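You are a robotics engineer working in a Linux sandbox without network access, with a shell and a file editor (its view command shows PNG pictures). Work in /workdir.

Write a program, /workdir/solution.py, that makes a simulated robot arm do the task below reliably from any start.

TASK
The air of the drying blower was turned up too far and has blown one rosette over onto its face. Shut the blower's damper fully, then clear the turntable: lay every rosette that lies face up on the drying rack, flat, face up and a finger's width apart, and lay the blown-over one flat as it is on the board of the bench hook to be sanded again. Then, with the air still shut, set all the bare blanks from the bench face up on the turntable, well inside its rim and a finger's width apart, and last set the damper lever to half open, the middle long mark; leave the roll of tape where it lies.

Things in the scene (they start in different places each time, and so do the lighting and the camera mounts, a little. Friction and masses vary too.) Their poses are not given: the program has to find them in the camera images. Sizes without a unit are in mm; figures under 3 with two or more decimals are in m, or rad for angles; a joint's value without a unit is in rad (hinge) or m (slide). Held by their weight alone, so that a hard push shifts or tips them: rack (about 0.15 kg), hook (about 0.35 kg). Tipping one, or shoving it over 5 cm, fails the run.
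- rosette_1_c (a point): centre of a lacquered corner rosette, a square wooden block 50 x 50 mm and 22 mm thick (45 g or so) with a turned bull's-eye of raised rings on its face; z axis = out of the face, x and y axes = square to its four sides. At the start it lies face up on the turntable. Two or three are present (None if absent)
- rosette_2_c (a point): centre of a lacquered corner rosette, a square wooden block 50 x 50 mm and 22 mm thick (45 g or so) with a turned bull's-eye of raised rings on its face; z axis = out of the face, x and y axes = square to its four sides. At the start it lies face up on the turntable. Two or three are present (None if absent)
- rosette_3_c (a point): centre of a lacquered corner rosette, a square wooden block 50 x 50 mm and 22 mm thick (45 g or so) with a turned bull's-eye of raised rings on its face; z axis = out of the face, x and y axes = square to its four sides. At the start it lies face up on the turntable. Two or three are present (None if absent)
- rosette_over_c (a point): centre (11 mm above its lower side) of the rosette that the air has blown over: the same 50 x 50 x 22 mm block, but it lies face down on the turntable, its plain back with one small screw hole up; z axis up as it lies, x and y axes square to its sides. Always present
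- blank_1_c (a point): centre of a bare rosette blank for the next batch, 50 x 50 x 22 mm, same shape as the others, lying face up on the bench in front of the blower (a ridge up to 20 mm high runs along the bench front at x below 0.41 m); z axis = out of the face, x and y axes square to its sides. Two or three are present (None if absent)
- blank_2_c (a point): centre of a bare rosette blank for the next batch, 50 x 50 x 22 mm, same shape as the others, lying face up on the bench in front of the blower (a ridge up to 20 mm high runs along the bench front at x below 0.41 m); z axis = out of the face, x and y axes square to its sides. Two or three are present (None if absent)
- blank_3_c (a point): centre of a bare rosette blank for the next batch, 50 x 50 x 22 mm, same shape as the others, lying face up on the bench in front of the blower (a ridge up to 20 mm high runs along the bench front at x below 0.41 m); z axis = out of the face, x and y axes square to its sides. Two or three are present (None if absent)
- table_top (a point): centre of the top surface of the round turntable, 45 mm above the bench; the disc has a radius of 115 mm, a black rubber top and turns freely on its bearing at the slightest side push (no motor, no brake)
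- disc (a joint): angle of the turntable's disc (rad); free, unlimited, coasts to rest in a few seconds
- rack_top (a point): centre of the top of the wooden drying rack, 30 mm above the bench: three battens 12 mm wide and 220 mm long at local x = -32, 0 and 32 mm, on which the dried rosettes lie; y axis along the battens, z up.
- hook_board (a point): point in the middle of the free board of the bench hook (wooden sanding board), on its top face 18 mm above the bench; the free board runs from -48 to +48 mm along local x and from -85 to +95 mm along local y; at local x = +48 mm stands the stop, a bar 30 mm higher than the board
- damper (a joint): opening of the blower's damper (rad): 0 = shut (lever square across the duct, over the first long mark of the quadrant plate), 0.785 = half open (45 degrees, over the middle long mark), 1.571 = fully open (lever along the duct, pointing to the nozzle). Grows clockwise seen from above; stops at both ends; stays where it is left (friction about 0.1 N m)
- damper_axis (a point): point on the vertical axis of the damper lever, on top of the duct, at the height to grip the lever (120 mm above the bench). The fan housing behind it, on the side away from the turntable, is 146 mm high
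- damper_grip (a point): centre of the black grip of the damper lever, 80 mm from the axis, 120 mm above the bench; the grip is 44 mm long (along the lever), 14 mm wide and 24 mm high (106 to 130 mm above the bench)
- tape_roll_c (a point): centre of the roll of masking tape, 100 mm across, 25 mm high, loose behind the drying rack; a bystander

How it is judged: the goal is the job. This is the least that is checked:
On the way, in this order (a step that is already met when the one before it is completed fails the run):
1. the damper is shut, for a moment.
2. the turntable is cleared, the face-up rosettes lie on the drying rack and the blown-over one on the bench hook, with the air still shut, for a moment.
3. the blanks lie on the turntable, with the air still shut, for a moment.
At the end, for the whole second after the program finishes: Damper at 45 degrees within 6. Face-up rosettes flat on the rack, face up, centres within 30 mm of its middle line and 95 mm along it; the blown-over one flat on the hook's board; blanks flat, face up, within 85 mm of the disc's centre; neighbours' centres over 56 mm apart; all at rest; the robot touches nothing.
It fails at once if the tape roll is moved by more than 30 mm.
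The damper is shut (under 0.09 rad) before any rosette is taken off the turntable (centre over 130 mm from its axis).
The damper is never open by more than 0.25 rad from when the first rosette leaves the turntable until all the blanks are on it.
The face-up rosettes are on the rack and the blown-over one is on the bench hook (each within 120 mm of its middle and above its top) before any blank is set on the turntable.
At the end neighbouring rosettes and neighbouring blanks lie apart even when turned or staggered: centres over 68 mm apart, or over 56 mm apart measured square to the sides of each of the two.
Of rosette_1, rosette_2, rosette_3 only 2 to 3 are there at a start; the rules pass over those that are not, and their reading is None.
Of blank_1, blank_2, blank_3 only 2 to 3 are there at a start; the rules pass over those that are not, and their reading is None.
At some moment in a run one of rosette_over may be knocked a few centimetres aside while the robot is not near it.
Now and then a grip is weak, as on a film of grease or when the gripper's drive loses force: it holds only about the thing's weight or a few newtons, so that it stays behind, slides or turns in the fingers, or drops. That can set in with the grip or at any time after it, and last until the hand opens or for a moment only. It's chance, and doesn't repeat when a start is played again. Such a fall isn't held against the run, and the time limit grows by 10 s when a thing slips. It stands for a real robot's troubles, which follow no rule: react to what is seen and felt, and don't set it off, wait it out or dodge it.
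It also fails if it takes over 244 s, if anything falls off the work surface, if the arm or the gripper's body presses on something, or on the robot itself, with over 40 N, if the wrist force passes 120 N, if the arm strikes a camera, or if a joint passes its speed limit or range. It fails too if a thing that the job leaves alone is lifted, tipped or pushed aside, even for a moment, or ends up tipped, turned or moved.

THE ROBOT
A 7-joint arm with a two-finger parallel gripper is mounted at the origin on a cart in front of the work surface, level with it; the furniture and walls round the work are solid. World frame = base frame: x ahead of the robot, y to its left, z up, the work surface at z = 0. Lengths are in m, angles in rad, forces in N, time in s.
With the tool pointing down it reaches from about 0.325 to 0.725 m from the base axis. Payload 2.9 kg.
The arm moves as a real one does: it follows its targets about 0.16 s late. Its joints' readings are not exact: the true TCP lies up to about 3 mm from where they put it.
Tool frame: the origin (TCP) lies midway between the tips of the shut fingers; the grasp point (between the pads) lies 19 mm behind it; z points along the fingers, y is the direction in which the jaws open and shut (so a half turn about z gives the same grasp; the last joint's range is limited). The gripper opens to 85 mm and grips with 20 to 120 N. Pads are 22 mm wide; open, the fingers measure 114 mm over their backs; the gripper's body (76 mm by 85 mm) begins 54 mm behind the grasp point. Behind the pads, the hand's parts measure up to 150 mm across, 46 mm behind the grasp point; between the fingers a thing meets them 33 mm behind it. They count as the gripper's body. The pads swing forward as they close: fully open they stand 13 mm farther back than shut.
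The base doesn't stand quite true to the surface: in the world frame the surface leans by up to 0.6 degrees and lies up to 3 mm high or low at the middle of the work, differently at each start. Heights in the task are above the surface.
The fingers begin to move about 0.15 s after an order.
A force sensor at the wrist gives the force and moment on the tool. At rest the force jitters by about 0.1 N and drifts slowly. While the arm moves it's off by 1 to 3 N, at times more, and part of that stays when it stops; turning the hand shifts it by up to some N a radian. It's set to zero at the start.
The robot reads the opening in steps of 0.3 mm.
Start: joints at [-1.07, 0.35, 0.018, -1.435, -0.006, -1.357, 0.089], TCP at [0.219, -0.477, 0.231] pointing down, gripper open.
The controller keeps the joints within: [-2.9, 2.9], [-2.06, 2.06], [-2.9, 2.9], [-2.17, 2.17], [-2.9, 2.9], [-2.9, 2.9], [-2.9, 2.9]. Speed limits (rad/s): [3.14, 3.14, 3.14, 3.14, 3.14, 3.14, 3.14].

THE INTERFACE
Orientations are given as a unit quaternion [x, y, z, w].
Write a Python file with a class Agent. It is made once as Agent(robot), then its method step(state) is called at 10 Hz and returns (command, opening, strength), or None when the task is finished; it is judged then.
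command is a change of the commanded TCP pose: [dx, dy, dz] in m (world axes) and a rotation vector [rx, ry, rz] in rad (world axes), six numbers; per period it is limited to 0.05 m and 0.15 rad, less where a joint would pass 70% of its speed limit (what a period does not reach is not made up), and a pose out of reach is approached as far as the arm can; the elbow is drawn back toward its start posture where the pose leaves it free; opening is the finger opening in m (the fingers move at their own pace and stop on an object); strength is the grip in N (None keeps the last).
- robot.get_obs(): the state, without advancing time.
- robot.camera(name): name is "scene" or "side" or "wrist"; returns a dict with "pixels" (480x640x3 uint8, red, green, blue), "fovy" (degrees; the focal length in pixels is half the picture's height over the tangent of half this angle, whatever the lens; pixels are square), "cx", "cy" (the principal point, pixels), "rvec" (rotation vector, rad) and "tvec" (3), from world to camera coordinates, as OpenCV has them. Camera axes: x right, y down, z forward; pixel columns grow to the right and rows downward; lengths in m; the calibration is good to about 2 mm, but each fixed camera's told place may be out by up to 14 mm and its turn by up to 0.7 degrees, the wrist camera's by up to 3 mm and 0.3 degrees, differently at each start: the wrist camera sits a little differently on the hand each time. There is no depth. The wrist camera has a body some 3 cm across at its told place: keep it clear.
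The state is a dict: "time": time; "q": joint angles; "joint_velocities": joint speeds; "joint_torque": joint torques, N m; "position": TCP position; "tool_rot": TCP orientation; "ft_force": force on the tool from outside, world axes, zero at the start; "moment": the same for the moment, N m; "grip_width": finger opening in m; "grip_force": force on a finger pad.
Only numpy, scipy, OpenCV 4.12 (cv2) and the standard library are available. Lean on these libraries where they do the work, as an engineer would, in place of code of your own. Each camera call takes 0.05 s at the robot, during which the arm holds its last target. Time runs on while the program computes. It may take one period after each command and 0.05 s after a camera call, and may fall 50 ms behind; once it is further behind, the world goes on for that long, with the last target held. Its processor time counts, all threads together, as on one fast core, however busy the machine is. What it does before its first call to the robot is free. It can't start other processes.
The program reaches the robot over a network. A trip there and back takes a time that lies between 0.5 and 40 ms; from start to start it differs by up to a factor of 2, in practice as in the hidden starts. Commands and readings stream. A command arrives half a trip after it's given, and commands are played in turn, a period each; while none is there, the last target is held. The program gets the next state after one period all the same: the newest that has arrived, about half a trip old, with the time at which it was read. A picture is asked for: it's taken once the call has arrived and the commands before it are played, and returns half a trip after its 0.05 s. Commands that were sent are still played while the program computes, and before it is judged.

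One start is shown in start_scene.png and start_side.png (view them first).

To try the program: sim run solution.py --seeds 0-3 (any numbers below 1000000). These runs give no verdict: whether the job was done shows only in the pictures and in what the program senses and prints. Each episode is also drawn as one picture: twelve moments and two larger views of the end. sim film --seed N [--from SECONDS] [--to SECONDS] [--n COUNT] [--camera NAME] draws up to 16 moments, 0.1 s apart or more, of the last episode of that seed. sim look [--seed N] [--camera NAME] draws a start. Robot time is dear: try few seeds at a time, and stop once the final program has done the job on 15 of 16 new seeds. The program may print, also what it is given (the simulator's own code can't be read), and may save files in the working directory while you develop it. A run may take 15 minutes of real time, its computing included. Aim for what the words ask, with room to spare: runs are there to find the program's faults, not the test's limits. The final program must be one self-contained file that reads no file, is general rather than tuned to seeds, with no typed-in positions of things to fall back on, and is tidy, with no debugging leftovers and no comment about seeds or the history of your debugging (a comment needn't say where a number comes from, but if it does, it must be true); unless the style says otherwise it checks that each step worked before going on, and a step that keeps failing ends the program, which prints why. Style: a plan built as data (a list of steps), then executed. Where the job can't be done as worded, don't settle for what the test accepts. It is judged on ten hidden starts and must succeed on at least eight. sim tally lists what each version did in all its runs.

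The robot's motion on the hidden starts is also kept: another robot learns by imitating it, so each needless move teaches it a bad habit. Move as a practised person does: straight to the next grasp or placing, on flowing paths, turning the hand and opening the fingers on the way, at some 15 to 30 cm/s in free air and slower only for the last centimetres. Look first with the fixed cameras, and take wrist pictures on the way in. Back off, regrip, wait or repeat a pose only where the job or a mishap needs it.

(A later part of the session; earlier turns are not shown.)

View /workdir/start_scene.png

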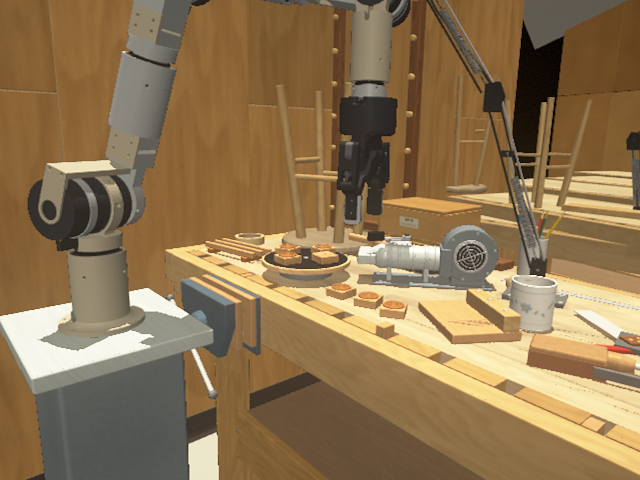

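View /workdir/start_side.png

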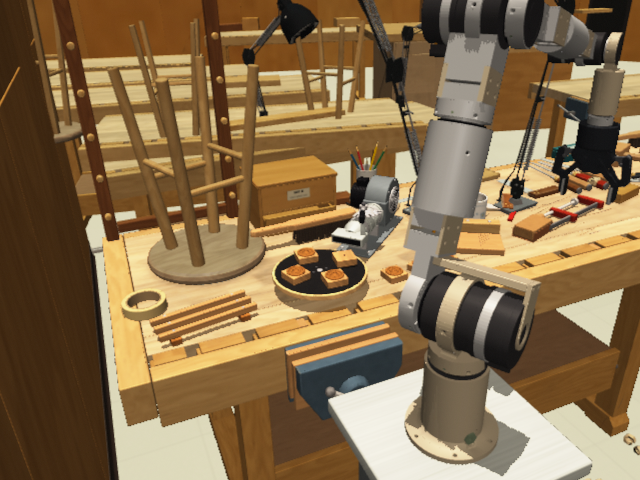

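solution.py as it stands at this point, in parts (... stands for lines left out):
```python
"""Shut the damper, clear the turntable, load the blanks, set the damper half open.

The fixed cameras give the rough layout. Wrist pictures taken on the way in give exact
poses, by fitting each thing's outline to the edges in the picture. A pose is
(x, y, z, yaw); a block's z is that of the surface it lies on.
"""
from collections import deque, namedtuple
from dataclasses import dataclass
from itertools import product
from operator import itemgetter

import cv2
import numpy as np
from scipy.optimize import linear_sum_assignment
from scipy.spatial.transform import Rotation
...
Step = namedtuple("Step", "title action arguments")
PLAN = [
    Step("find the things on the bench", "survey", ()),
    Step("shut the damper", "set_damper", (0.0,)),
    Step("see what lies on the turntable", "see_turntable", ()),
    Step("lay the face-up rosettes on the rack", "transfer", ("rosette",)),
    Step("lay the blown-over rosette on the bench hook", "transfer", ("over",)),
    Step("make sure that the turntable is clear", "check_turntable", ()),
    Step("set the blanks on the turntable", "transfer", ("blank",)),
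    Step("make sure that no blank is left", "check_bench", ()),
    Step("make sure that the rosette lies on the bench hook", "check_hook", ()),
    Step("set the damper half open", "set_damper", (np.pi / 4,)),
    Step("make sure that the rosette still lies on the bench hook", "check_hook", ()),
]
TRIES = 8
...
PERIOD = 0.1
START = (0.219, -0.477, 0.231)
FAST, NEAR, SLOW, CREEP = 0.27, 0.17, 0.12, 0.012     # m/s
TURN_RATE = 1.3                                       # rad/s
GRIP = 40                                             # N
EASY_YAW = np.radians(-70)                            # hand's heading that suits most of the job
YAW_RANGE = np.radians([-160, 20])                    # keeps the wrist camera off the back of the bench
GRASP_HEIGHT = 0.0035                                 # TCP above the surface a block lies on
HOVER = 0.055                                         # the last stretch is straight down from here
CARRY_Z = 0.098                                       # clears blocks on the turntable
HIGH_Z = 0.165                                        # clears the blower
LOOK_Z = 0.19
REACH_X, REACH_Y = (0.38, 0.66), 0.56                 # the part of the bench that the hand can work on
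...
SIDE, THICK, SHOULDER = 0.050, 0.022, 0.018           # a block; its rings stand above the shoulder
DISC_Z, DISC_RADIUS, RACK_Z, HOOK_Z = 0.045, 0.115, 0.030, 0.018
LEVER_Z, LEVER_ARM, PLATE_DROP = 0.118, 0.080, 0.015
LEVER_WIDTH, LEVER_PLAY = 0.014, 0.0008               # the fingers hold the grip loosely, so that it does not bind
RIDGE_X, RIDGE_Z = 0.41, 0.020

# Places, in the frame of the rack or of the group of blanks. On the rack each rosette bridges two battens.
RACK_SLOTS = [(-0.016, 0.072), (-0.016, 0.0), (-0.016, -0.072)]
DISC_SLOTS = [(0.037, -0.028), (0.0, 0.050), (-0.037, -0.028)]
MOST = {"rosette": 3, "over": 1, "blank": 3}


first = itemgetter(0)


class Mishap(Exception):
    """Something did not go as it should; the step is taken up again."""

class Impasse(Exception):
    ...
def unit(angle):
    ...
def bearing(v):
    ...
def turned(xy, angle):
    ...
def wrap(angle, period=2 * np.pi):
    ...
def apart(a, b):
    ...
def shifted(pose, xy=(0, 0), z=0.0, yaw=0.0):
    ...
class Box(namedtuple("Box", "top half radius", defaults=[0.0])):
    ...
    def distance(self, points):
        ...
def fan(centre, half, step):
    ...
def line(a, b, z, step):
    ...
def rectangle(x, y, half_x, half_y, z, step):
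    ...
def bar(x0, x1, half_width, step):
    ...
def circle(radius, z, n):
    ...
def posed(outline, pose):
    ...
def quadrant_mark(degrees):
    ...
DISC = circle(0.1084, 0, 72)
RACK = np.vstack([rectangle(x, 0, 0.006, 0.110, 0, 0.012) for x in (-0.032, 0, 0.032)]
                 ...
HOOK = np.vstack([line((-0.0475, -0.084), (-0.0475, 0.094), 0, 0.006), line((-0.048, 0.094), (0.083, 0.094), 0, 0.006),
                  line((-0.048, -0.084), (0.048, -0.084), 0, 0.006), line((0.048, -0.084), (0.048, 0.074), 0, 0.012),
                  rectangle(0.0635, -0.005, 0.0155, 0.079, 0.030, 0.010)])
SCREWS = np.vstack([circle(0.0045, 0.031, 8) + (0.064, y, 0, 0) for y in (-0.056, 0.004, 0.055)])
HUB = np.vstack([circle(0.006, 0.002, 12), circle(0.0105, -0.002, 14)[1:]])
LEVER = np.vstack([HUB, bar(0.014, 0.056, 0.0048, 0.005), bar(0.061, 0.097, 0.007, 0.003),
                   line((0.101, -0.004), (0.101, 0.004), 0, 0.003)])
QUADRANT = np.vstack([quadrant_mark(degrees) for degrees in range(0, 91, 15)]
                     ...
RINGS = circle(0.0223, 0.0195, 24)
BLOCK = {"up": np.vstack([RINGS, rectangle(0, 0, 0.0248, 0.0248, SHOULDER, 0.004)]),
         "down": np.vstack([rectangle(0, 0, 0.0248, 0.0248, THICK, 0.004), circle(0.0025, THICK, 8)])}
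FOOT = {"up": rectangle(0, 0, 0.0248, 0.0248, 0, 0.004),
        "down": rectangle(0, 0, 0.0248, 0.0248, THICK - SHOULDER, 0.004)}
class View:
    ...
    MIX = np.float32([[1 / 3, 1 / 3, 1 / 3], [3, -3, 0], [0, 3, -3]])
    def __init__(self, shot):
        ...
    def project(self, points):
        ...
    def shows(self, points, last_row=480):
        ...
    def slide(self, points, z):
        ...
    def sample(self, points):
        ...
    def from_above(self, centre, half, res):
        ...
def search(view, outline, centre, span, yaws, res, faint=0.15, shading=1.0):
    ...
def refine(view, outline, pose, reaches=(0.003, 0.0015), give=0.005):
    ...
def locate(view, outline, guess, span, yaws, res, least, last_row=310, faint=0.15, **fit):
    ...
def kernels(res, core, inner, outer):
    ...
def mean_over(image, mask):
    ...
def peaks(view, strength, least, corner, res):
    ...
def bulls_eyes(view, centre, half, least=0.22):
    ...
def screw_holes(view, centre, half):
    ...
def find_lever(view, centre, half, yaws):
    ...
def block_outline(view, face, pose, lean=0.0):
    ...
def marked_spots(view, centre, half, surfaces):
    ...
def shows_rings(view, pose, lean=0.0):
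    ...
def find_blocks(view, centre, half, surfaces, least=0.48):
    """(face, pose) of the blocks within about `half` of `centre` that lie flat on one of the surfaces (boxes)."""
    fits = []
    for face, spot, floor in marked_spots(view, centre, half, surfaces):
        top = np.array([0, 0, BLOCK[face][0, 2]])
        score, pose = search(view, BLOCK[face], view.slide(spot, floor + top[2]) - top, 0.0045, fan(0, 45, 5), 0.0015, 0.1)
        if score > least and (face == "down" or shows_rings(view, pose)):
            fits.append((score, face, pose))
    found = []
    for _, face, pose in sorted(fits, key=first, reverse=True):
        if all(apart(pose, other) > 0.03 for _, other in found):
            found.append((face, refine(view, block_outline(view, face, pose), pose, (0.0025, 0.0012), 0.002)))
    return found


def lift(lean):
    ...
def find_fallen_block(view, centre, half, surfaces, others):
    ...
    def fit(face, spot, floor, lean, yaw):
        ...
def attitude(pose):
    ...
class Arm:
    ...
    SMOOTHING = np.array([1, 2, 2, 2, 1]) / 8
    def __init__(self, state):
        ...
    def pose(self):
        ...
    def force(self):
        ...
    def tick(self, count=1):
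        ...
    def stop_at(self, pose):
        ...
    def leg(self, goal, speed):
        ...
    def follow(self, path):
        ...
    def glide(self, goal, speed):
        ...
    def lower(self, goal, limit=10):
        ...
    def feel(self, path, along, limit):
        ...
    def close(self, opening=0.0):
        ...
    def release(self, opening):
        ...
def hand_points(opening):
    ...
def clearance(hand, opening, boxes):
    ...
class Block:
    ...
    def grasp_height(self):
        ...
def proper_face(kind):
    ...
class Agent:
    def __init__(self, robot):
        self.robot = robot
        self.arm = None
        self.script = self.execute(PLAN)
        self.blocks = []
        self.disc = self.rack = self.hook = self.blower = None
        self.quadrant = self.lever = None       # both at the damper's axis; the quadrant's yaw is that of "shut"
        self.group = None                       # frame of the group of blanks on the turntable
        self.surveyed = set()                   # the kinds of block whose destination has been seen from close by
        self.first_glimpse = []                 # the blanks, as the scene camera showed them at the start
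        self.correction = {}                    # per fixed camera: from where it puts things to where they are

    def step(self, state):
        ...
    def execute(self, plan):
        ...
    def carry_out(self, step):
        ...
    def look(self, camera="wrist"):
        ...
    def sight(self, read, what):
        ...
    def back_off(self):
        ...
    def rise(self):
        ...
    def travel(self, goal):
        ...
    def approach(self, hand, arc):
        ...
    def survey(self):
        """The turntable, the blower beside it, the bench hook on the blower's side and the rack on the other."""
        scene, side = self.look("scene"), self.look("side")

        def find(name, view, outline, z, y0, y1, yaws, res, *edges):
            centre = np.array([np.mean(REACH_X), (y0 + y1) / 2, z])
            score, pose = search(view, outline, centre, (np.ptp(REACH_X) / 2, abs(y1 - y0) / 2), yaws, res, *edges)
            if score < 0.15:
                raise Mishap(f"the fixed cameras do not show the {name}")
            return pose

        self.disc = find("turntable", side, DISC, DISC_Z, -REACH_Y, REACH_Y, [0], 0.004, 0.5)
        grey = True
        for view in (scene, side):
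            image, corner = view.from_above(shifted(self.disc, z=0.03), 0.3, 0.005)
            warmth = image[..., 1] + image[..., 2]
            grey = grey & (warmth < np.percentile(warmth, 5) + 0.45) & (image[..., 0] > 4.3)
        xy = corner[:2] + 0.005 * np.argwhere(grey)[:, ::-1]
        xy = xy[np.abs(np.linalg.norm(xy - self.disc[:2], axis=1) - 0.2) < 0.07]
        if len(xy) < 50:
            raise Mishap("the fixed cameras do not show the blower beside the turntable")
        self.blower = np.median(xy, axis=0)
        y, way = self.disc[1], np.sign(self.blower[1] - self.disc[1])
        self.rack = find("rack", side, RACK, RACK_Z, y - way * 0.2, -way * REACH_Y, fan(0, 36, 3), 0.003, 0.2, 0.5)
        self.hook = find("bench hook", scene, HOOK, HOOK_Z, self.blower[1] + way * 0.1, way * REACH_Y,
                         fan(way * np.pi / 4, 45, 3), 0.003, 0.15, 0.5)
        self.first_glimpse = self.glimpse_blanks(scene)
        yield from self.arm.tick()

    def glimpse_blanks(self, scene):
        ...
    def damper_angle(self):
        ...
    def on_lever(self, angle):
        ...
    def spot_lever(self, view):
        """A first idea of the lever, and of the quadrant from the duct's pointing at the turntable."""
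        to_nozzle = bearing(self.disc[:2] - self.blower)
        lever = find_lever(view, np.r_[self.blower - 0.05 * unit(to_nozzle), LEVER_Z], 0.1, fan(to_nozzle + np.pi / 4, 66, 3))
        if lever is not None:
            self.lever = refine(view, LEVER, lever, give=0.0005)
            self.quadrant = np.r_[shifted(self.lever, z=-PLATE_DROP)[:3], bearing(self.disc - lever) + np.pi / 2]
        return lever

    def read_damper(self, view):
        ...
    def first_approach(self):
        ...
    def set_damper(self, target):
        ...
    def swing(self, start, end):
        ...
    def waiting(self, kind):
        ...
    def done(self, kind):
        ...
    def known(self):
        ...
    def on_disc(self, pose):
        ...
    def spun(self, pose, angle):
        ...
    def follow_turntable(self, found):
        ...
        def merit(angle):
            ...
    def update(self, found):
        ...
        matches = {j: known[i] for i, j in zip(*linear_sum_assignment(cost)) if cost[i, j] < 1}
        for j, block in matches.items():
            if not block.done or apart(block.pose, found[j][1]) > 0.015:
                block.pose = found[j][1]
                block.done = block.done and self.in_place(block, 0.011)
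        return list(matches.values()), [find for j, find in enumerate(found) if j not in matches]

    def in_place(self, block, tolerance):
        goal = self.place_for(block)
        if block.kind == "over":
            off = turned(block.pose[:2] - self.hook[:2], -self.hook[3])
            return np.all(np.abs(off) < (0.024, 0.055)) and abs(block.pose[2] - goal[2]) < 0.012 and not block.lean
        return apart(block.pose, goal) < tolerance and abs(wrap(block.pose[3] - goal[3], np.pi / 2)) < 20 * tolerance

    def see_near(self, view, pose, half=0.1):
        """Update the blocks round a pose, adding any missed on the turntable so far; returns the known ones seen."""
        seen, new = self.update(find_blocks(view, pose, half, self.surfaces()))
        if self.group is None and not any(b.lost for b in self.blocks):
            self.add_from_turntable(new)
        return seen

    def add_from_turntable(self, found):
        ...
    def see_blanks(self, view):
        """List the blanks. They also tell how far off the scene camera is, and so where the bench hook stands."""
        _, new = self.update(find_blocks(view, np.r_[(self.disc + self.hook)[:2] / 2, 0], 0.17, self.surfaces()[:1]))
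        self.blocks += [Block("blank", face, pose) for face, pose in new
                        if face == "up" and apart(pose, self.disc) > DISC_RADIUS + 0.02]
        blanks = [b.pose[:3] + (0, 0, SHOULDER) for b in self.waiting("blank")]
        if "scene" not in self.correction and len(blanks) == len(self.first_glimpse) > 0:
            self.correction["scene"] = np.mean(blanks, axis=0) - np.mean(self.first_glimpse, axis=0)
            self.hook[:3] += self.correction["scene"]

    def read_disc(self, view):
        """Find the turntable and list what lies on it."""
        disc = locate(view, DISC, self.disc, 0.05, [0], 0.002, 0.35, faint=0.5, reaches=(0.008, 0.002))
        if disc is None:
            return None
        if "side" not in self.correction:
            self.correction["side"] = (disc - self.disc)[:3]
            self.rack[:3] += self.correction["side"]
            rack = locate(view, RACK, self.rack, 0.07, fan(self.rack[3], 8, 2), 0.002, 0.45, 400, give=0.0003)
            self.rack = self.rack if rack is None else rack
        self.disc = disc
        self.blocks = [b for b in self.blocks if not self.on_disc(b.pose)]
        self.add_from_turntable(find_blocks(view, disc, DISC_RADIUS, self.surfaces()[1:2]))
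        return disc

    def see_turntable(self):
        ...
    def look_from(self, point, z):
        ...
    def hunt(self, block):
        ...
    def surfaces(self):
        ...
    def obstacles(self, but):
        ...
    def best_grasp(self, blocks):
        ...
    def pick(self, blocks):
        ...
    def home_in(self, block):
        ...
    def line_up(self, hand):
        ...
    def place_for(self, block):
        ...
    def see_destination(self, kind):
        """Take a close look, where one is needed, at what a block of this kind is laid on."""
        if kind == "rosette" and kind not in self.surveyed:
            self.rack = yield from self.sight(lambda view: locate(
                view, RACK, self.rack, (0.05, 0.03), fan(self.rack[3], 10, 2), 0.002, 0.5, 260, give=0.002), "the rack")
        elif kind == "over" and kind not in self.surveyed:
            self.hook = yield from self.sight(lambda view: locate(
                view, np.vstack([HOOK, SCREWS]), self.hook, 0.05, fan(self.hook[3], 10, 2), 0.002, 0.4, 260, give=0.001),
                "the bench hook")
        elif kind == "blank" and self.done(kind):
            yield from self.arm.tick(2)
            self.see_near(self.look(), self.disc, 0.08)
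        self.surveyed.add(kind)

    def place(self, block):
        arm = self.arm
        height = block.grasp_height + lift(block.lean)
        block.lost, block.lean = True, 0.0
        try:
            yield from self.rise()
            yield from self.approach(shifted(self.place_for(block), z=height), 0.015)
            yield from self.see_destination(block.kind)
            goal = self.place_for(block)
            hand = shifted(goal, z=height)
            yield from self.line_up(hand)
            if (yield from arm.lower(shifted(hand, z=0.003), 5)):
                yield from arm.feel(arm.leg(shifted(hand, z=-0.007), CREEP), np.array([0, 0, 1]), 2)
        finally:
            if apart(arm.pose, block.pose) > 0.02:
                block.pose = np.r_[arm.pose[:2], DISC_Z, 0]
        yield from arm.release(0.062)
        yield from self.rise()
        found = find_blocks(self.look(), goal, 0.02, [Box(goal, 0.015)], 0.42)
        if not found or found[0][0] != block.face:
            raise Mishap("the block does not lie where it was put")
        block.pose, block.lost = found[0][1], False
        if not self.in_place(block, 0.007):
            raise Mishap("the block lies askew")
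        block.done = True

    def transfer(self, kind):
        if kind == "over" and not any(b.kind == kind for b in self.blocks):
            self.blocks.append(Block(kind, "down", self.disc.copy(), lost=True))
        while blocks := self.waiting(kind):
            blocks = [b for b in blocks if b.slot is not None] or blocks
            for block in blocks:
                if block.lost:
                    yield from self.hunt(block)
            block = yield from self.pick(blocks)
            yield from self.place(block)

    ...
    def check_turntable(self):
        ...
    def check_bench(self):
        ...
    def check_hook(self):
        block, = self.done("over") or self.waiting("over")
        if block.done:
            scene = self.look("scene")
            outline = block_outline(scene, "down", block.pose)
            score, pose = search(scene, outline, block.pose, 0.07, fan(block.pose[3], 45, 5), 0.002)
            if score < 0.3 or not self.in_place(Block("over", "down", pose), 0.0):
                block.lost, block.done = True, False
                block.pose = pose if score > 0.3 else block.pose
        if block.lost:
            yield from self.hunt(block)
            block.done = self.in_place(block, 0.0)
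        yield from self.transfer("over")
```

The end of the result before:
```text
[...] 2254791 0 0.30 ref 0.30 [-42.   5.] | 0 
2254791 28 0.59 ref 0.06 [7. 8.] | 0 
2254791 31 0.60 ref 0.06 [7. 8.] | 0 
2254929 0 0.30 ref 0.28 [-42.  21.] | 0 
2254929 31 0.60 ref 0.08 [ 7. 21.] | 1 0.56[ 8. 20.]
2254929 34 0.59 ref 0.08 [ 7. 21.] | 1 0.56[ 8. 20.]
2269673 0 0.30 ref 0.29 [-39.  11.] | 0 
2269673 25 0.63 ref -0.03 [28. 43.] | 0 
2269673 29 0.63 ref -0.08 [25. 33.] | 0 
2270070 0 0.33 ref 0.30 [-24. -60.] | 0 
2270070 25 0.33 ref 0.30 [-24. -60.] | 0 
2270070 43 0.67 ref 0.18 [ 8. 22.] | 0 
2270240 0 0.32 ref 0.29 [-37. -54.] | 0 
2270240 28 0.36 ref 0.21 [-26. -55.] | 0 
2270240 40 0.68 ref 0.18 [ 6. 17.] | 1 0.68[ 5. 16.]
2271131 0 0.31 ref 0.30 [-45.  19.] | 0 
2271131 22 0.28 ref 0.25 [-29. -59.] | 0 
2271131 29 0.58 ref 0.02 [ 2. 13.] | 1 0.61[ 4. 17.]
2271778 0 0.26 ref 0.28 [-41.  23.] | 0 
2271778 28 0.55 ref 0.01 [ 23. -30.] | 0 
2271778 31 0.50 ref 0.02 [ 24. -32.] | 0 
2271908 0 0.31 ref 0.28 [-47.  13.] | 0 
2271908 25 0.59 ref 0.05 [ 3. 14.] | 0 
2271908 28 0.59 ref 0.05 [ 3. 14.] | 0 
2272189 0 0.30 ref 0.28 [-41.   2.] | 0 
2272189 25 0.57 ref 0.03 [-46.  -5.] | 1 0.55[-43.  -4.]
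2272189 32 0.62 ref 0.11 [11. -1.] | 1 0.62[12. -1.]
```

```bash
cd /workdir && cat > p.py <<'E'
exec(open('ed.py').read())
rep('''        self.first_glimpse = []                 # the blanks, as the scene camera showed them at the start
''','''        self.first_scene = None                 # the scene camera's picture at the start
''')
rep("        self.first_glimpse = self.glimpse_blanks(scene)\n","        self.first_scene = scene\n")
between('''        if "scene" not in self.correction and len''','''    def read_disc''','''        glimpsed = self.glimpse_blanks(self.first_scene)
        if "scene" not in self.correction and len(blanks) == len(glimpsed) > 0:
            self.correction["scene"] = np.mean(blanks, axis=0) - np.mean(glimpsed, axis=0)
            self.first_scene.eye += self.correction["scene"]
            self.hook[:3] += self.correction["scene"]

''')
between('''            score, pose = search(scene, outline, block.pose, 0.07''','''        if block.lost:
            yield from self.hunt(block)
            block.done''','''            score, pose = search(scene, outline, block.pose, 0.07, fan(block.pose[3], 45, 5), 0.002, 0.07)
            bare_board, _ = search(self.first_scene, outline, pose, 0, [pose[3]], 0.002, 0.07)
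            seen = score > max(0.38, bare_board + 0.27)
            if not (seen and self.in_place(Block("over", "down", pose))):
                block.lost, block.done = True, False
                block.pose = pose if seen else block.pose
''')
rep("block.done = self.in_place(block, 0.0)","block.done = self.in_place(block)")
between("    def in_place(self","    def see_near",'''    def in_place(self, block, tolerance=0.007):
        """Whether it lies flat in its slot or, for the blown-over one, wholly on the board (the stop bounds one side)."""
        if block.kind == "over":
            x, y = turned(block.pose[:2] - self.hook[:2], -self.hook[3])
            return -0.020 < x < 0.038 and abs(y) < 0.055 and abs(block.pose[2] - self.hook[2]) < 0.012 and not block.lean
        goal = self.place_for(block)
        return apart(block.pose, goal) < tolerance and abs(wrap(block.pose[3] - goal[3], np.pi / 2)) < 20 * tolerance

''')
rep("self.in_place(block, 0.007)","self.in_place(block)")
rep('''        score, pose = search(view, BLOCK[face], view.slide(spot, floor + top[2]) - top, 0.0045, fan(0, 45, 5), 0.0015, 0.1)
''','''        guess = view.slide(spot, floor + top[2]) - top
        score, pose = search(view, BLOCK[face], guess, 0.0045, fan(0, 45, 5), 0.0015, 0.1)
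''')
rep('''        lever = find_lever(view, np.r_[self.blower - 0.05 * unit(to_nozzle), LEVER_Z], 0.1, fan(to_nozzle + np.pi / 4, 66, 3))
''','''        centre = np.r_[self.blower - 0.05 * unit(to_nozzle), LEVER_Z]
        lever = find_lever(view, centre, 0.1, fan(to_nozzle + np.pi / 4, 66, 3))
''')
between('''            self.hook = yield from self.sight(lambda''','''        elif kind == "blank" and''','''            outline = np.vstack([HOOK, SCREWS])
            self.hook = yield from self.sight(lambda view: locate(
                view, outline, self.hook, 0.05, fan(self.hook[3], 10, 2), 0.002, 0.4, 260, give=0.001), "the hook")
''')
rep('''MOST = {"rosette": 3, "over": 1, "blank": 3}


first''','''MOST = {"rosette": 3, "over": 1, "blank": 3}

first''')
rep('''(x, y, z, yaw); a block's z is that of the surface it lies on.
''','''(x, y, z, yaw); a block's z is half its thickness below its centre, so on the surface it lies flat on.
''')
rep('''"""Whether it lies flat in its slot or, for the blown-over one, wholly on the board (the stop bounds one side)."""''','''"""Whether it lies in its slot or, for the blown-over one, flat and wholly on the board."""''')
rep('''            return -0.020 < x < 0.038 and abs(y) < 0.055 and abs(block.pose[2] - self.hook[2]) < 0.012 and not block.lean
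''','''            flat = abs(block.pose[2] - self.hook[2]) < 0.012 and not block.lean
            return flat and -0.020 < x < 0.038 and abs(y) < 0.055
''')
done()
E
python3 p.py; awk 'length>120{print FNR": "$0}' solution.py; python3 -m pyflakes solution.py 2>&1 | head; grep -n "first_glimpse\|DBG\|seed" solution.py; sed -n '/^class Block/,$p' solution.py
```

```text
class Block:
    kind: str               # "rosette", "over" or "blank"
    face: str               # "up" or "down", as it lies
    pose: np.ndarray
    lean: float = 0.0
    slot: int | None = None
    done: bool = False
    lost: bool = False

    @property
    def grasp_height(self):
        """A leaning block is taken higher up, clear of what it leans on."""
        return GRASP_HEIGHT + lift(self.lean) / 2


def proper_face(kind):
    return "down" if kind == "over" else "up"


class Agent:
    def __init__(self, robot):
        self.robot = robot
        self.arm = None
        self.script = self.execute(PLAN)
        self.blocks = []
        self.disc = self.rack = self.hook = self.blower = None
        self.quadrant = self.lever = None       # both at the damper's axis; the quadrant's yaw is that of "shut"
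        self.group = None                       # frame of the group of blanks on the turntable
        self.surveyed = set()                   # the kinds of block whose destination has been seen from close by
        self.first_scene = None                 # the scene camera's picture at the start
        self.correction = {}                    # per fixed camera: from where it puts things to where they are

    def step(self, state):
        self.arm = self.arm or Arm(state)
        self.arm.state = state
        return next(self.script, None)

    def execute(self, plan):
        for step in plan:
            try:
                yield from self.carry_out(step)
            except Impasse as impasse:
                print(f"Stopped: could not {step.title}: {impasse}.")
                return
        yield from self.arm.tick(4)
        print("Done.")

    def carry_out(self, step):
        for _ in range(TRIES):
            try:
                return (yield from getattr(self, step.action)(*step.arguments))
            except Mishap as mishap:
                print(f"{self.arm.state['time']:.1f} s, {step.title}: {mishap}")
                yield from self.back_off()
        raise Impasse(f"it failed {TRIES} times")

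    def look(self, camera="wrist"):
        view = View(self.robot.camera(camera))
        view.eye += self.correction.get(camera, 0)
        return view

    def sight(self, read, what):
        """What `read` makes of a wrist picture taken under way or, failing that, of one taken at rest."""
        for wait in (0, 6):
            yield from self.arm.tick(wait)
            result = read(self.look())
            if result is not None:
                return result
        raise Mishap(f"{what} is not to be seen")

    # Ways.

    def back_off(self):
        """After a mishap: come to rest, let go and rise."""
        arm = self.arm
        arm.holding = False
        arm.aim = arm.sent.copy()
        yield from arm.release(max(0.066, arm.opening))
        yield from self.rise()

    def rise(self):
        aim = self.arm.aim
        if aim[2] < CARRY_Z:
            yield from self.arm.glide(np.r_[aim[:2], CARRY_Z, aim[3]], NEAR)

    def travel(self, goal):
        """Through free air to the goal: round the front of the blower or, from or to a place close by, over it."""
        arm, axis = self.arm, self.quadrant[:2]
        radius = min(0.195, apart(arm.aim, axis), apart(goal, axis))
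        if radius < 0.17:
            if arm.aim[2] < HIGH_Z and apart(arm.aim, axis) < 0.17:
                yield from arm.glide(np.r_[arm.aim[:2], HIGH_Z, arm.aim[3]], NEAR)
            goal = np.r_[goal[:2], max(goal[2], HIGH_Z), goal[3]]
        path = arm.leg(goal, FAST)
        for point in path:
            if radius >= 0.17 and apart(point, axis) < radius and point[2] < HIGH_Z:
                point[:2] = axis + radius * unit(bearing(point[:2] - axis))
            elif radius < 0.17 and apart(point, axis) < 0.2:
                point[2] = max(point[2], HIGH_Z)
        yield from arm.follow(path)

    def approach(self, hand, arc):
        """Swing in to just above the hand pose, from `arc` higher up."""
        hover = shifted(hand, z=HOVER)
        if apart(self.arm.aim, hover) > 0.08:
            back = 0.035 * unit(bearing(self.arm.aim - hover))
            yield from self.travel(np.r_[hover[:2] + back, max(hover[2] + arc, CARRY_Z), hover[3]])
        yield from self.arm.glide(hover, NEAR)

    # The first look.

    def survey(self):
        """The turntable, the blower beside it, the bench hook on the blower's side and the rack on the other."""
        scene, side = self.look("scene"), self.look("side")

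        def find(name, view, outline, z, y0, y1, yaws, res, *edges):
            centre = np.array([np.mean(REACH_X), (y0 + y1) / 2, z])
            score, pose = search(view, outline, centre, (np.ptp(REACH_X) / 2, abs(y1 - y0) / 2), yaws, res, *edges)
            if score < 0.15:
                raise Mishap(f"the fixed cameras do not show the {name}")
            return pose

        self.disc = find("turntable", side, DISC, DISC_Z, -REACH_Y, REACH_Y, [0], 0.004, 0.5)
        grey = True
        for view in (scene, side):
            image, corner = view.from_above(shifted(self.disc, z=0.03), 0.3, 0.005)
            warmth = image[..., 1] + image[..., 2]
            grey = grey & (warmth < np.percentile(warmth, 5) + 0.45) & (image[..., 0] > 4.3)
        xy = corner[:2] + 0.005 * np.argwhere(grey)[:, ::-1]
        xy = xy[np.abs(np.linalg.norm(xy - self.disc[:2], axis=1) - 0.2) < 0.07]
        if len(xy) < 50:
            raise Mishap("the fixed cameras do not show the blower beside the turntable")
        self.blower = np.median(xy, axis=0)
        y, way = self.disc[1], np.sign(self.blower[1] - self.disc[1])
        self.rack = find("rack", side, RACK, RACK_Z, y - way * 0.2, -way * REACH_Y, fan(0, 36, 3), 0.003, 0.2, 0.5)
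        self.hook = find("bench hook", scene, HOOK, HOOK_Z, self.blower[1] + way * 0.1, way * REACH_Y,
                         fan(way * np.pi / 4, 45, 3), 0.003, 0.15, 0.5)
        self.first_scene = scene
        yield from self.arm.tick()

    def glimpse_blanks(self, scene):
        """Bull's-eyes that the scene camera shows on the bench between the turntable and the bench hook."""
        points = bulls_eyes(scene, np.r_[(self.disc + self.hook)[:2] / 2, SHOULDER], 0.16, 0.45)
        return [p for p in points if p[0] > RIDGE_X and apart(p, self.disc) > DISC_RADIUS]

    # The damper.

    def damper_angle(self):
        return wrap(self.quadrant[3] - self.lever[3])

    def on_lever(self, angle):
        """Hand pose on the lever's grip at this opening of the damper, the camera towards the axis."""
        along = self.quadrant[3] - angle
        return np.r_[self.quadrant[:2] + LEVER_ARM * unit(along), self.lever[2] - 0.006, wrap(along + np.pi)]

    def spot_lever(self, view):
        """A first idea of the lever, and of the quadrant from the duct's pointing at the turntable."""
        to_nozzle = bearing(self.disc[:2] - self.blower)
        centre = np.r_[self.blower - 0.05 * unit(to_nozzle), LEVER_Z]
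        lever = find_lever(view, centre, 0.1, fan(to_nozzle + np.pi / 4, 66, 3))
        if lever is not None:
            self.lever = refine(view, LEVER, lever, give=0.0005)
            self.quadrant = np.r_[shifted(self.lever, z=-PLATE_DROP)[:3], bearing(self.disc - lever) + np.pi / 2]
        return lever

    def read_damper(self, view):
        """The damper's opening, from the lever's direction against the quadrant's marks; None if they do not show."""
        score, quadrant = max((search(view, QUADRANT, shifted(self.quadrant, z=z), 0.01, fan(self.quadrant[3], 10, 1),
                                      0.0008, 0.3) for z in (-0.004, 0, 0.004)), key=first)
        if score < 0.3:
            return None
        quadrant = refine(view, QUADRANT, quadrant, (0.0012, 0.001), 0.003)
        axis = shifted(quadrant, z=PLATE_DROP)
        _, lever = search(view, LEVER, axis, 0, fan(quadrant[3] - np.pi / 4, 50, 2), 0.001, 0.25)
        score, lever = search(view, LEVER, axis, 0, fan(lever[3], 2, 0.4), 0.0007, 0.25)
        if score < 0.15:
            return None
        self.quadrant, self.lever = quadrant, lever
        return self.damper_angle()

    def first_approach(self):
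        """Head for the blower, seeing the blanks on the way, and find the lever."""
        arm = self.arm
        heading = bearing(self.blower - self.disc[:2])
        path = arm.leg(np.r_[self.blower - 0.02 * unit(heading), LOOK_Z + 0.02, wrap(heading + 0.3)], FAST)
        yield from arm.follow(path[:-5])
        view = self.look()
        yield from arm.follow(path[-5:-3])
        self.see_blanks(view)
        yield from arm.follow(path[-3:])
        yield from self.sight(self.spot_lever, "the damper lever")

    def set_damper(self, target):
        arm = self.arm
        if self.lever is None:
            yield from self.first_approach()
        arm.opening = 0.045
        yield from self.approach(self.on_lever(self.damper_angle()), 0.01)
        angle = yield from self.sight(self.read_damper, "the damper's quadrant")
        yield from self.line_up(self.on_lever(angle))
        if not (yield from arm.lower(self.on_lever(angle))):
            raise Mishap("the fingers met something above the lever")
        yield from arm.close(LEVER_WIDTH + 2 * LEVER_PLAY)
        if target > 0:
            yield from self.swing(angle, target + np.sign(target - angle) * LEVER_PLAY / LEVER_ARM)
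        else:
            yield from self.swing(angle, 0.01)
            to_stop = [self.on_lever(a) for a in np.arange(0, -0.11, -0.014)]
            yield from arm.feel(to_stop, np.r_[unit(self.quadrant[3] - np.pi / 2), 0], 3)
        yield from arm.release(0.045)
        yield from arm.glide(shifted(arm.aim, z=HOVER), NEAR)
        angle = yield from self.sight(self.read_damper, "the damper's quadrant")
        if abs(angle - target) > np.radians(3.5):
            raise Mishap(f"the damper stands at {np.degrees(angle):.0f} degrees")

    def swing(self, start, end):
        """Take the lever along its arc. The hand's position trails more than its heading, so it is given a lead."""
        arm, way = self.arm, np.sign(end - start)
        angles = np.linspace(start, end, int(abs(end - start) / 0.09) + 2)[1:]
        ahead = way * np.minimum(way * angles + 0.06, way * end)
        yield from arm.follow([np.r_[self.on_lever(a)[:3], self.on_lever(b)[3]] for a, b in zip(ahead, angles)])
        yield from arm.tick(5)
        for _ in range(12):
            if way * wrap(bearing(arm.pose - self.quadrant) - self.quadrant[3] + end) < 0.02:
                break
            yield from arm.tick()

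    # Keeping track of the blocks.

    def waiting(self, kind):
        return [b for b in self.blocks if b.kind == kind and not b.done]

    def done(self, kind):
        return [b for b in self.blocks if b.kind == kind and b.done]

    def known(self):
        return [b for b in self.blocks if not b.lost]

    def on_disc(self, pose):
        return apart(pose, self.disc) < DISC_RADIUS

    def spun(self, pose, angle):
        """Where a pose on the turntable gets to when that turns by the angle."""
        return np.r_[self.disc[:2] + turned(pose[:2] - self.disc[:2], angle), pose[2], pose[3] + angle]

    def follow_turntable(self, found):
        """Turn everything known to lie on the turntable by the angle that explains most of the finds."""
        riders = [b for b in self.known() if self.on_disc(b.pose)]
        pairs = [(b.pose, pose) for b in riders for face, pose in found if face == b.face]

        def merit(angle):
            return sum(apart(self.spun(old, angle), new) < 0.006 and abs(wrap(old[3] + angle - new[3], np.pi / 2)) < 0.1
                       for old, new in pairs) - 0.1 * abs(angle)

        angle = max([0, *(wrap(bearing(new - self.disc) - bearing(old - self.disc)) for old, new in pairs)], key=merit)
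        for block in riders:
            block.pose = self.spun(block.pose, angle)
        if self.group is not None:
            self.group = self.spun(self.group, angle)

    def update(self, found):
        """Give known blocks the poses found; returns the blocks seen and the finds that fit none."""
        self.follow_turntable(found)
        known = self.known()
        cost = np.array([[min(1, apart(b.pose, pose) / (0.09 if b.kind == "over" else 0.03) + (face != b.face))
                          for face, pose in found] for b in known]).reshape(len(known), len(found))
        matches = {j: known[i] for i, j in zip(*linear_sum_assignment(cost)) if cost[i, j] < 1}
        for j, block in matches.items():
            if not block.done or apart(block.pose, found[j][1]) > 0.015:
                block.pose = found[j][1]
                block.done = block.done and self.in_place(block, 0.011)
        return list(matches.values()), [find for j, find in enumerate(found) if j not in matches]

    def in_place(self, block, tolerance=0.007):
        """Whether it lies in its slot or, for the blown-over one, flat and wholly on the board."""
        if block.kind == "over":
            x, y = turned(block.pose[:2] - self.hook[:2], -self.hook[3])
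            flat = abs(block.pose[2] - self.hook[2]) < 0.012 and not block.lean
            return flat and -0.020 < x < 0.038 and abs(y) < 0.055
        goal = self.place_for(block)
        return apart(block.pose, goal) < tolerance and abs(wrap(block.pose[3] - goal[3], np.pi / 2)) < 20 * tolerance

    def see_near(self, view, pose, half=0.1):
        """Update the blocks round a pose, adding any missed on the turntable so far; returns the known ones seen."""
        seen, new = self.update(find_blocks(view, pose, half, self.surfaces()))
        if self.group is None and not any(b.lost for b in self.blocks):
            self.add_from_turntable(new)
        return seen

    def add_from_turntable(self, found):
        for face, pose in found:
            kind = "rosette" if face == "up" else "over"
            if self.on_disc(pose) and sum(b.kind == kind for b in self.blocks) < MOST[kind]:
                self.blocks.append(Block(kind, face, pose))

    def see_blanks(self, view):
        """List the blanks. They also tell how far off the scene camera is, and so where the bench hook stands."""
        _, new = self.update(find_blocks(view, np.r_[(self.disc + self.hook)[:2] / 2, 0], 0.17, self.surfaces()[:1]))
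        self.blocks += [Block("blank", face, pose) for face, pose in new
                        if face == "up" and apart(pose, self.disc) > DISC_RADIUS + 0.02]
        blanks = [b.pose[:3] + (0, 0, SHOULDER) for b in self.waiting("blank")]
        glimpsed = self.glimpse_blanks(self.first_scene)
        if "scene" not in self.correction and len(blanks) == len(glimpsed) > 0:
            self.correction["scene"] = np.mean(blanks, axis=0) - np.mean(glimpsed, axis=0)
            self.first_scene.eye += self.correction["scene"]
            self.hook[:3] += self.correction["scene"]

    def read_disc(self, view):
        """Find the turntable and list what lies on it."""
        disc = locate(view, DISC, self.disc, 0.05, [0], 0.002, 0.35, faint=0.5, reaches=(0.008, 0.002))
        if disc is None:
            return None
        if "side" not in self.correction:
            self.correction["side"] = (disc - self.disc)[:3]
            self.rack[:3] += self.correction["side"]
            rack = locate(view, RACK, self.rack, 0.07, fan(self.rack[3], 8, 2), 0.002, 0.45, 400, give=0.0003)
            self.rack = self.rack if rack is None else rack
        self.disc = disc
        self.blocks = [b for b in self.blocks if not self.on_disc(b.pose)]
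        self.add_from_turntable(find_blocks(view, disc, DISC_RADIUS, self.surfaces()[1:2]))
        return disc

    def see_turntable(self):
        yaw = np.clip(self.arm.aim[3], EASY_YAW - 0.6, EASY_YAW + 0.6)
        self.arm.opening = 0.085
        yield from self.rise()
        yield from self.travel(np.r_[self.disc[:2] - 0.04 * unit(yaw), LOOK_Z, yaw])
        yield from self.arm.tick(2)
        yield from self.sight(self.read_disc, "the turntable")

    def look_from(self, point, z):
        """Bring the hand to rest above a point."""
        arm = self.arm
        arm.opening = 0.085
        yield from self.rise()
        yield from self.travel(np.r_[point[:2], max(z, CARRY_Z), np.clip(arm.aim[3], *YAW_RANGE)])
        yield from arm.tick(4)

    def hunt(self, block):
        """Find a block that is not where it should be, near where it was last known."""
        for xy in ((0, 0), (0, 0.08), (0, -0.08), (-0.06, 0), (0.08, 0)):
            spot = block.pose[:2] + xy
            spot[0] = np.clip(spot[0], *REACH_X)
            yield from self.look_from(spot, LOOK_Z + 0.02 if any(xy) else block.pose[2] + 0.09)
            view, area = self.look(), (np.r_[spot, RACK_Z], 0.15, self.surfaces())
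            self.update(find_blocks(view, *area))
            if found := find_fallen_block(view, *area, [b.pose for b in self.known()]):
                block.face, block.pose, block.lean = found
                block.lost = False
                if block.face != proper_face(block.kind):
                    raise Impasse("a block has fallen on its other side, and this program cannot turn it back")
                return
        raise Impasse("a block is lost, or stands on edge")

    def surfaces(self):
        """The bench, the turntable, the rack and the board of the bench hook."""
        return [Box(np.r_[self.disc[:2], self.disc[2] - DISC_Z, 0], 1.0), Box(self.disc, 0.0, DISC_RADIUS),
                Box(self.rack, (0.042, 0.110)), Box(shifted(self.hook, (0.018, 0.005)), (0.066, 0.090))]

    # Picking and placing.

    def obstacles(self, but):
        duct = np.r_[self.quadrant[:2], 0, self.quadrant[3] - np.pi / 2]
        return ([Box(shifted(b.pose, z=THICK), SIDE / 2) for b in self.known() if b is not but]
                + [box._replace(top=shifted(box.top, z=-0.005)) for box in self.surfaces()[1:]]
                + [Box(np.array([RIDGE_X - 0.03, 0, RIDGE_Z, 0]), (0.03, 1)),
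                   Box(shifted(self.hook, (0.063, -0.005), 0.030), (0.015, 0.080)),     # the hook's stop
                   Box(shifted(self.hook, (0.150, 0), 0.090), (0.060, 0.100)),          # whatever stands behind it
                   Box(shifted(duct, z=0.100), (0.122, 0.042)),
                   Box(shifted(duct, (-0.16, 0), 0.146), (0.08, 0.06)),                 # the fan housing
                   Box(shifted(self.lever, (0.05, 0), 0.010), (0.052, 0.008))])

    def best_grasp(self, blocks):
        """(block, hand pose, opening) with room for the fingers and the least way and turning."""
        aim, options = self.arm.aim, []
        for block in blocks:
            boxes = self.obstacles(block)
            for quarter in range(0, 4, 2 if block.lean else 1):
                yaw = EASY_YAW + wrap(block.pose[3] + quarter * np.pi / 2 - EASY_YAW)
                if not YAW_RANGE[0] <= yaw <= YAW_RANGE[1]:
                    continue
                hand = np.r_[block.pose[:2], block.pose[2] + block.grasp_height, yaw]
                opening = 0.070
                room = clearance(hand, opening, boxes)
                squeeze = np.clip(0.006 - room, 0, 0.005)
                cost = (400 * max(0.006 - room, 0) + abs(yaw - aim[3]) + abs(yaw - EASY_YAW) + 3 * apart(hand, aim))
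                options.append((cost, block, hand, opening - 2 * squeeze))
        return min(options, key=first)[1:]

    def pick(self, blocks):
        arm = self.arm
        block, hand, arm.opening = self.best_grasp(blocks)
        yield from self.rise()
        yield from self.approach(hand, 0.035)
        if not block.lean:
            hand = yield from self.home_in(block)
        yield from self.line_up(hand)
        if not (yield from arm.lower(hand)):
            raise Mishap("the fingers met something on the way down")
        width = yield from arm.close()
        if abs(width - SIDE) > 0.004:
            raise Mishap(f"the fingers closed to {1000 * width:.0f} mm")
        arm.holding = True
        return block

    def home_in(self, block):
        """The hand pose for the block, from a close look."""
        arm = self.arm
        for looks in range(20):
            before = block.pose
            try:
                yield from self.sight(lambda view: block in self.see_near(view, before) or None, "the block")
            except Mishap:
                block.lost = True
                raise
            _, hand, arm.opening = self.best_grasp([block])
            if apart(before, block.pose) < (0.003 if looks else 0.008):
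                break
            # The block has moved, and the turntable may still be coasting.
            yield from arm.tick(5) if looks else arm.glide(shifted(hand, z=HOVER), SLOW)
        return hand

    def line_up(self, hand):
        """Take up the last picture's correction while there is still height to spare."""
        arm = self.arm
        if apart(hand, arm.aim) > 0.008 or abs(hand[3] - arm.aim[3]) > 0.15:
            yield from arm.glide(shifted(hand, z=HOVER - 0.004), NEAR)
        yield from arm.glide(shifted(hand, z=HOVER - 0.012), SLOW)

    def place_for(self, block):
        """Where the block belongs; the yaw is the hand's."""
        if block.kind == "over":
            return shifted(self.hook, (0.012, 0.005))
        if block.slot is None:
            block.slot = min({0, 1, 2} - {b.slot for b in self.blocks if b.kind == block.kind}, default=None)
        if block.slot is None:
            raise Mishap("there are more blocks than places")
        if block.kind == "rosette":
            return shifted(self.rack, RACK_SLOTS[block.slot], yaw=-np.pi / 2)
        if self.group is None:
            self.group = np.r_[self.disc[:3], np.clip(self.arm.aim[3], EASY_YAW - 0.7, EASY_YAW + 0.3)]
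        goal = shifted(self.group, DISC_SLOTS[block.slot])
        return np.r_[goal[:3], EASY_YAW + wrap(goal[3] - EASY_YAW, np.pi)]

    def see_destination(self, kind):
        """Take a close look, where one is needed, at what a block of this kind is laid on."""
        if kind == "rosette" and kind not in self.surveyed:
            self.rack = yield from self.sight(lambda view: locate(
                view, RACK, self.rack, (0.05, 0.03), fan(self.rack[3], 10, 2), 0.002, 0.5, 260, give=0.002), "the rack")
        elif kind == "over" and kind not in self.surveyed:
            outline = np.vstack([HOOK, SCREWS])
            self.hook = yield from self.sight(lambda view: locate(
                view, outline, self.hook, 0.05, fan(self.hook[3], 10, 2), 0.002, 0.4, 260, give=0.001), "the hook")
        elif kind == "blank" and self.done(kind):
            yield from self.arm.tick(2)
            self.see_near(self.look(), self.disc, 0.08)
        self.surveyed.add(kind)

    def place(self, block):
        arm = self.arm
        height = block.grasp_height + lift(block.lean)
        block.lost, block.lean = True, 0.0
        try:
            yield from self.rise()
            yield from self.approach(shifted(self.place_for(block), z=height), 0.015)
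            yield from self.see_destination(block.kind)
            goal = self.place_for(block)
            hand = shifted(goal, z=height)
            yield from self.line_up(hand)
            if (yield from arm.lower(shifted(hand, z=0.003), 5)):
                yield from arm.feel(arm.leg(shifted(hand, z=-0.007), CREEP), np.array([0, 0, 1]), 2)
        finally:
            if apart(arm.pose, block.pose) > 0.02:
                block.pose = np.r_[arm.pose[:2], DISC_Z, 0]
        yield from arm.release(0.062)
        yield from self.rise()
        found = find_blocks(self.look(), goal, 0.02, [Box(goal, 0.015)], 0.42)
        if not found or found[0][0] != block.face:
            raise Mishap("the block does not lie where it was put")
        block.pose, block.lost = found[0][1], False
        if not self.in_place(block):
            raise Mishap("the block lies askew")
        block.done = True

    def transfer(self, kind):
        if kind == "over" and not any(b.kind == kind for b in self.blocks):
            self.blocks.append(Block(kind, "down", self.disc.copy(), lost=True))
        while blocks := self.waiting(kind):
            blocks = [b for b in blocks if b.slot is not None] or blocks
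            for block in blocks:
                if block.lost:
                    yield from self.hunt(block)
            block = yield from self.pick(blocks)
            yield from self.place(block)

    # Checks with the fixed cameras. The hand goes to look only if they show something amiss.

    def check_turntable(self):
        image, _ = self.look("side").from_above(self.disc, 0.092, 0.002)
        inside, _ = kernels(0.002, 0.092, 0, 0.002 * (len(image) // 2 + 0.5))
        woodiness = image.sum(axis=2)
        woodiness[inside == 0] = np.inf
        standing_out = woodiness - cv2.erode(cv2.blur(np.minimum(woodiness, 20), (9, 9)), np.ones((35, 35)))
        if np.mean(standing_out[inside > 0] > 1.5) > 0.03:
            yield from self.see_turntable()
        yield from self.transfer("rosette")
        yield from self.transfer("over")

    def check_bench(self):
        for point in self.glimpse_blanks(self.look("scene")):
            if len(self.done("blank")) < MOST["blank"]:
                yield from self.look_from(point, LOOK_Z)
                self.see_blanks(self.look())
        yield from self.transfer("blank")

    def check_hook(self):
        block, = self.done("over") or self.waiting("over")
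        if block.done:
            scene = self.look("scene")
            outline = block_outline(scene, "down", block.pose)
            score, pose = search(scene, outline, block.pose, 0.07, fan(block.pose[3], 45, 5), 0.002, 0.07)
            bare_board, _ = search(self.first_scene, outline, pose, 0, [pose[3]], 0.002, 0.07)
            seen = score > max(0.38, bare_board + 0.27)
            if not (seen and self.in_place(Block("over", "down", pose))):
                block.lost, block.done = True, False
                block.pose = pose if seen else block.pose
        if block.lost:
            yield from self.hunt(block)
            block.done = self.in_place(block)
        yield from self.transfer("over")
```

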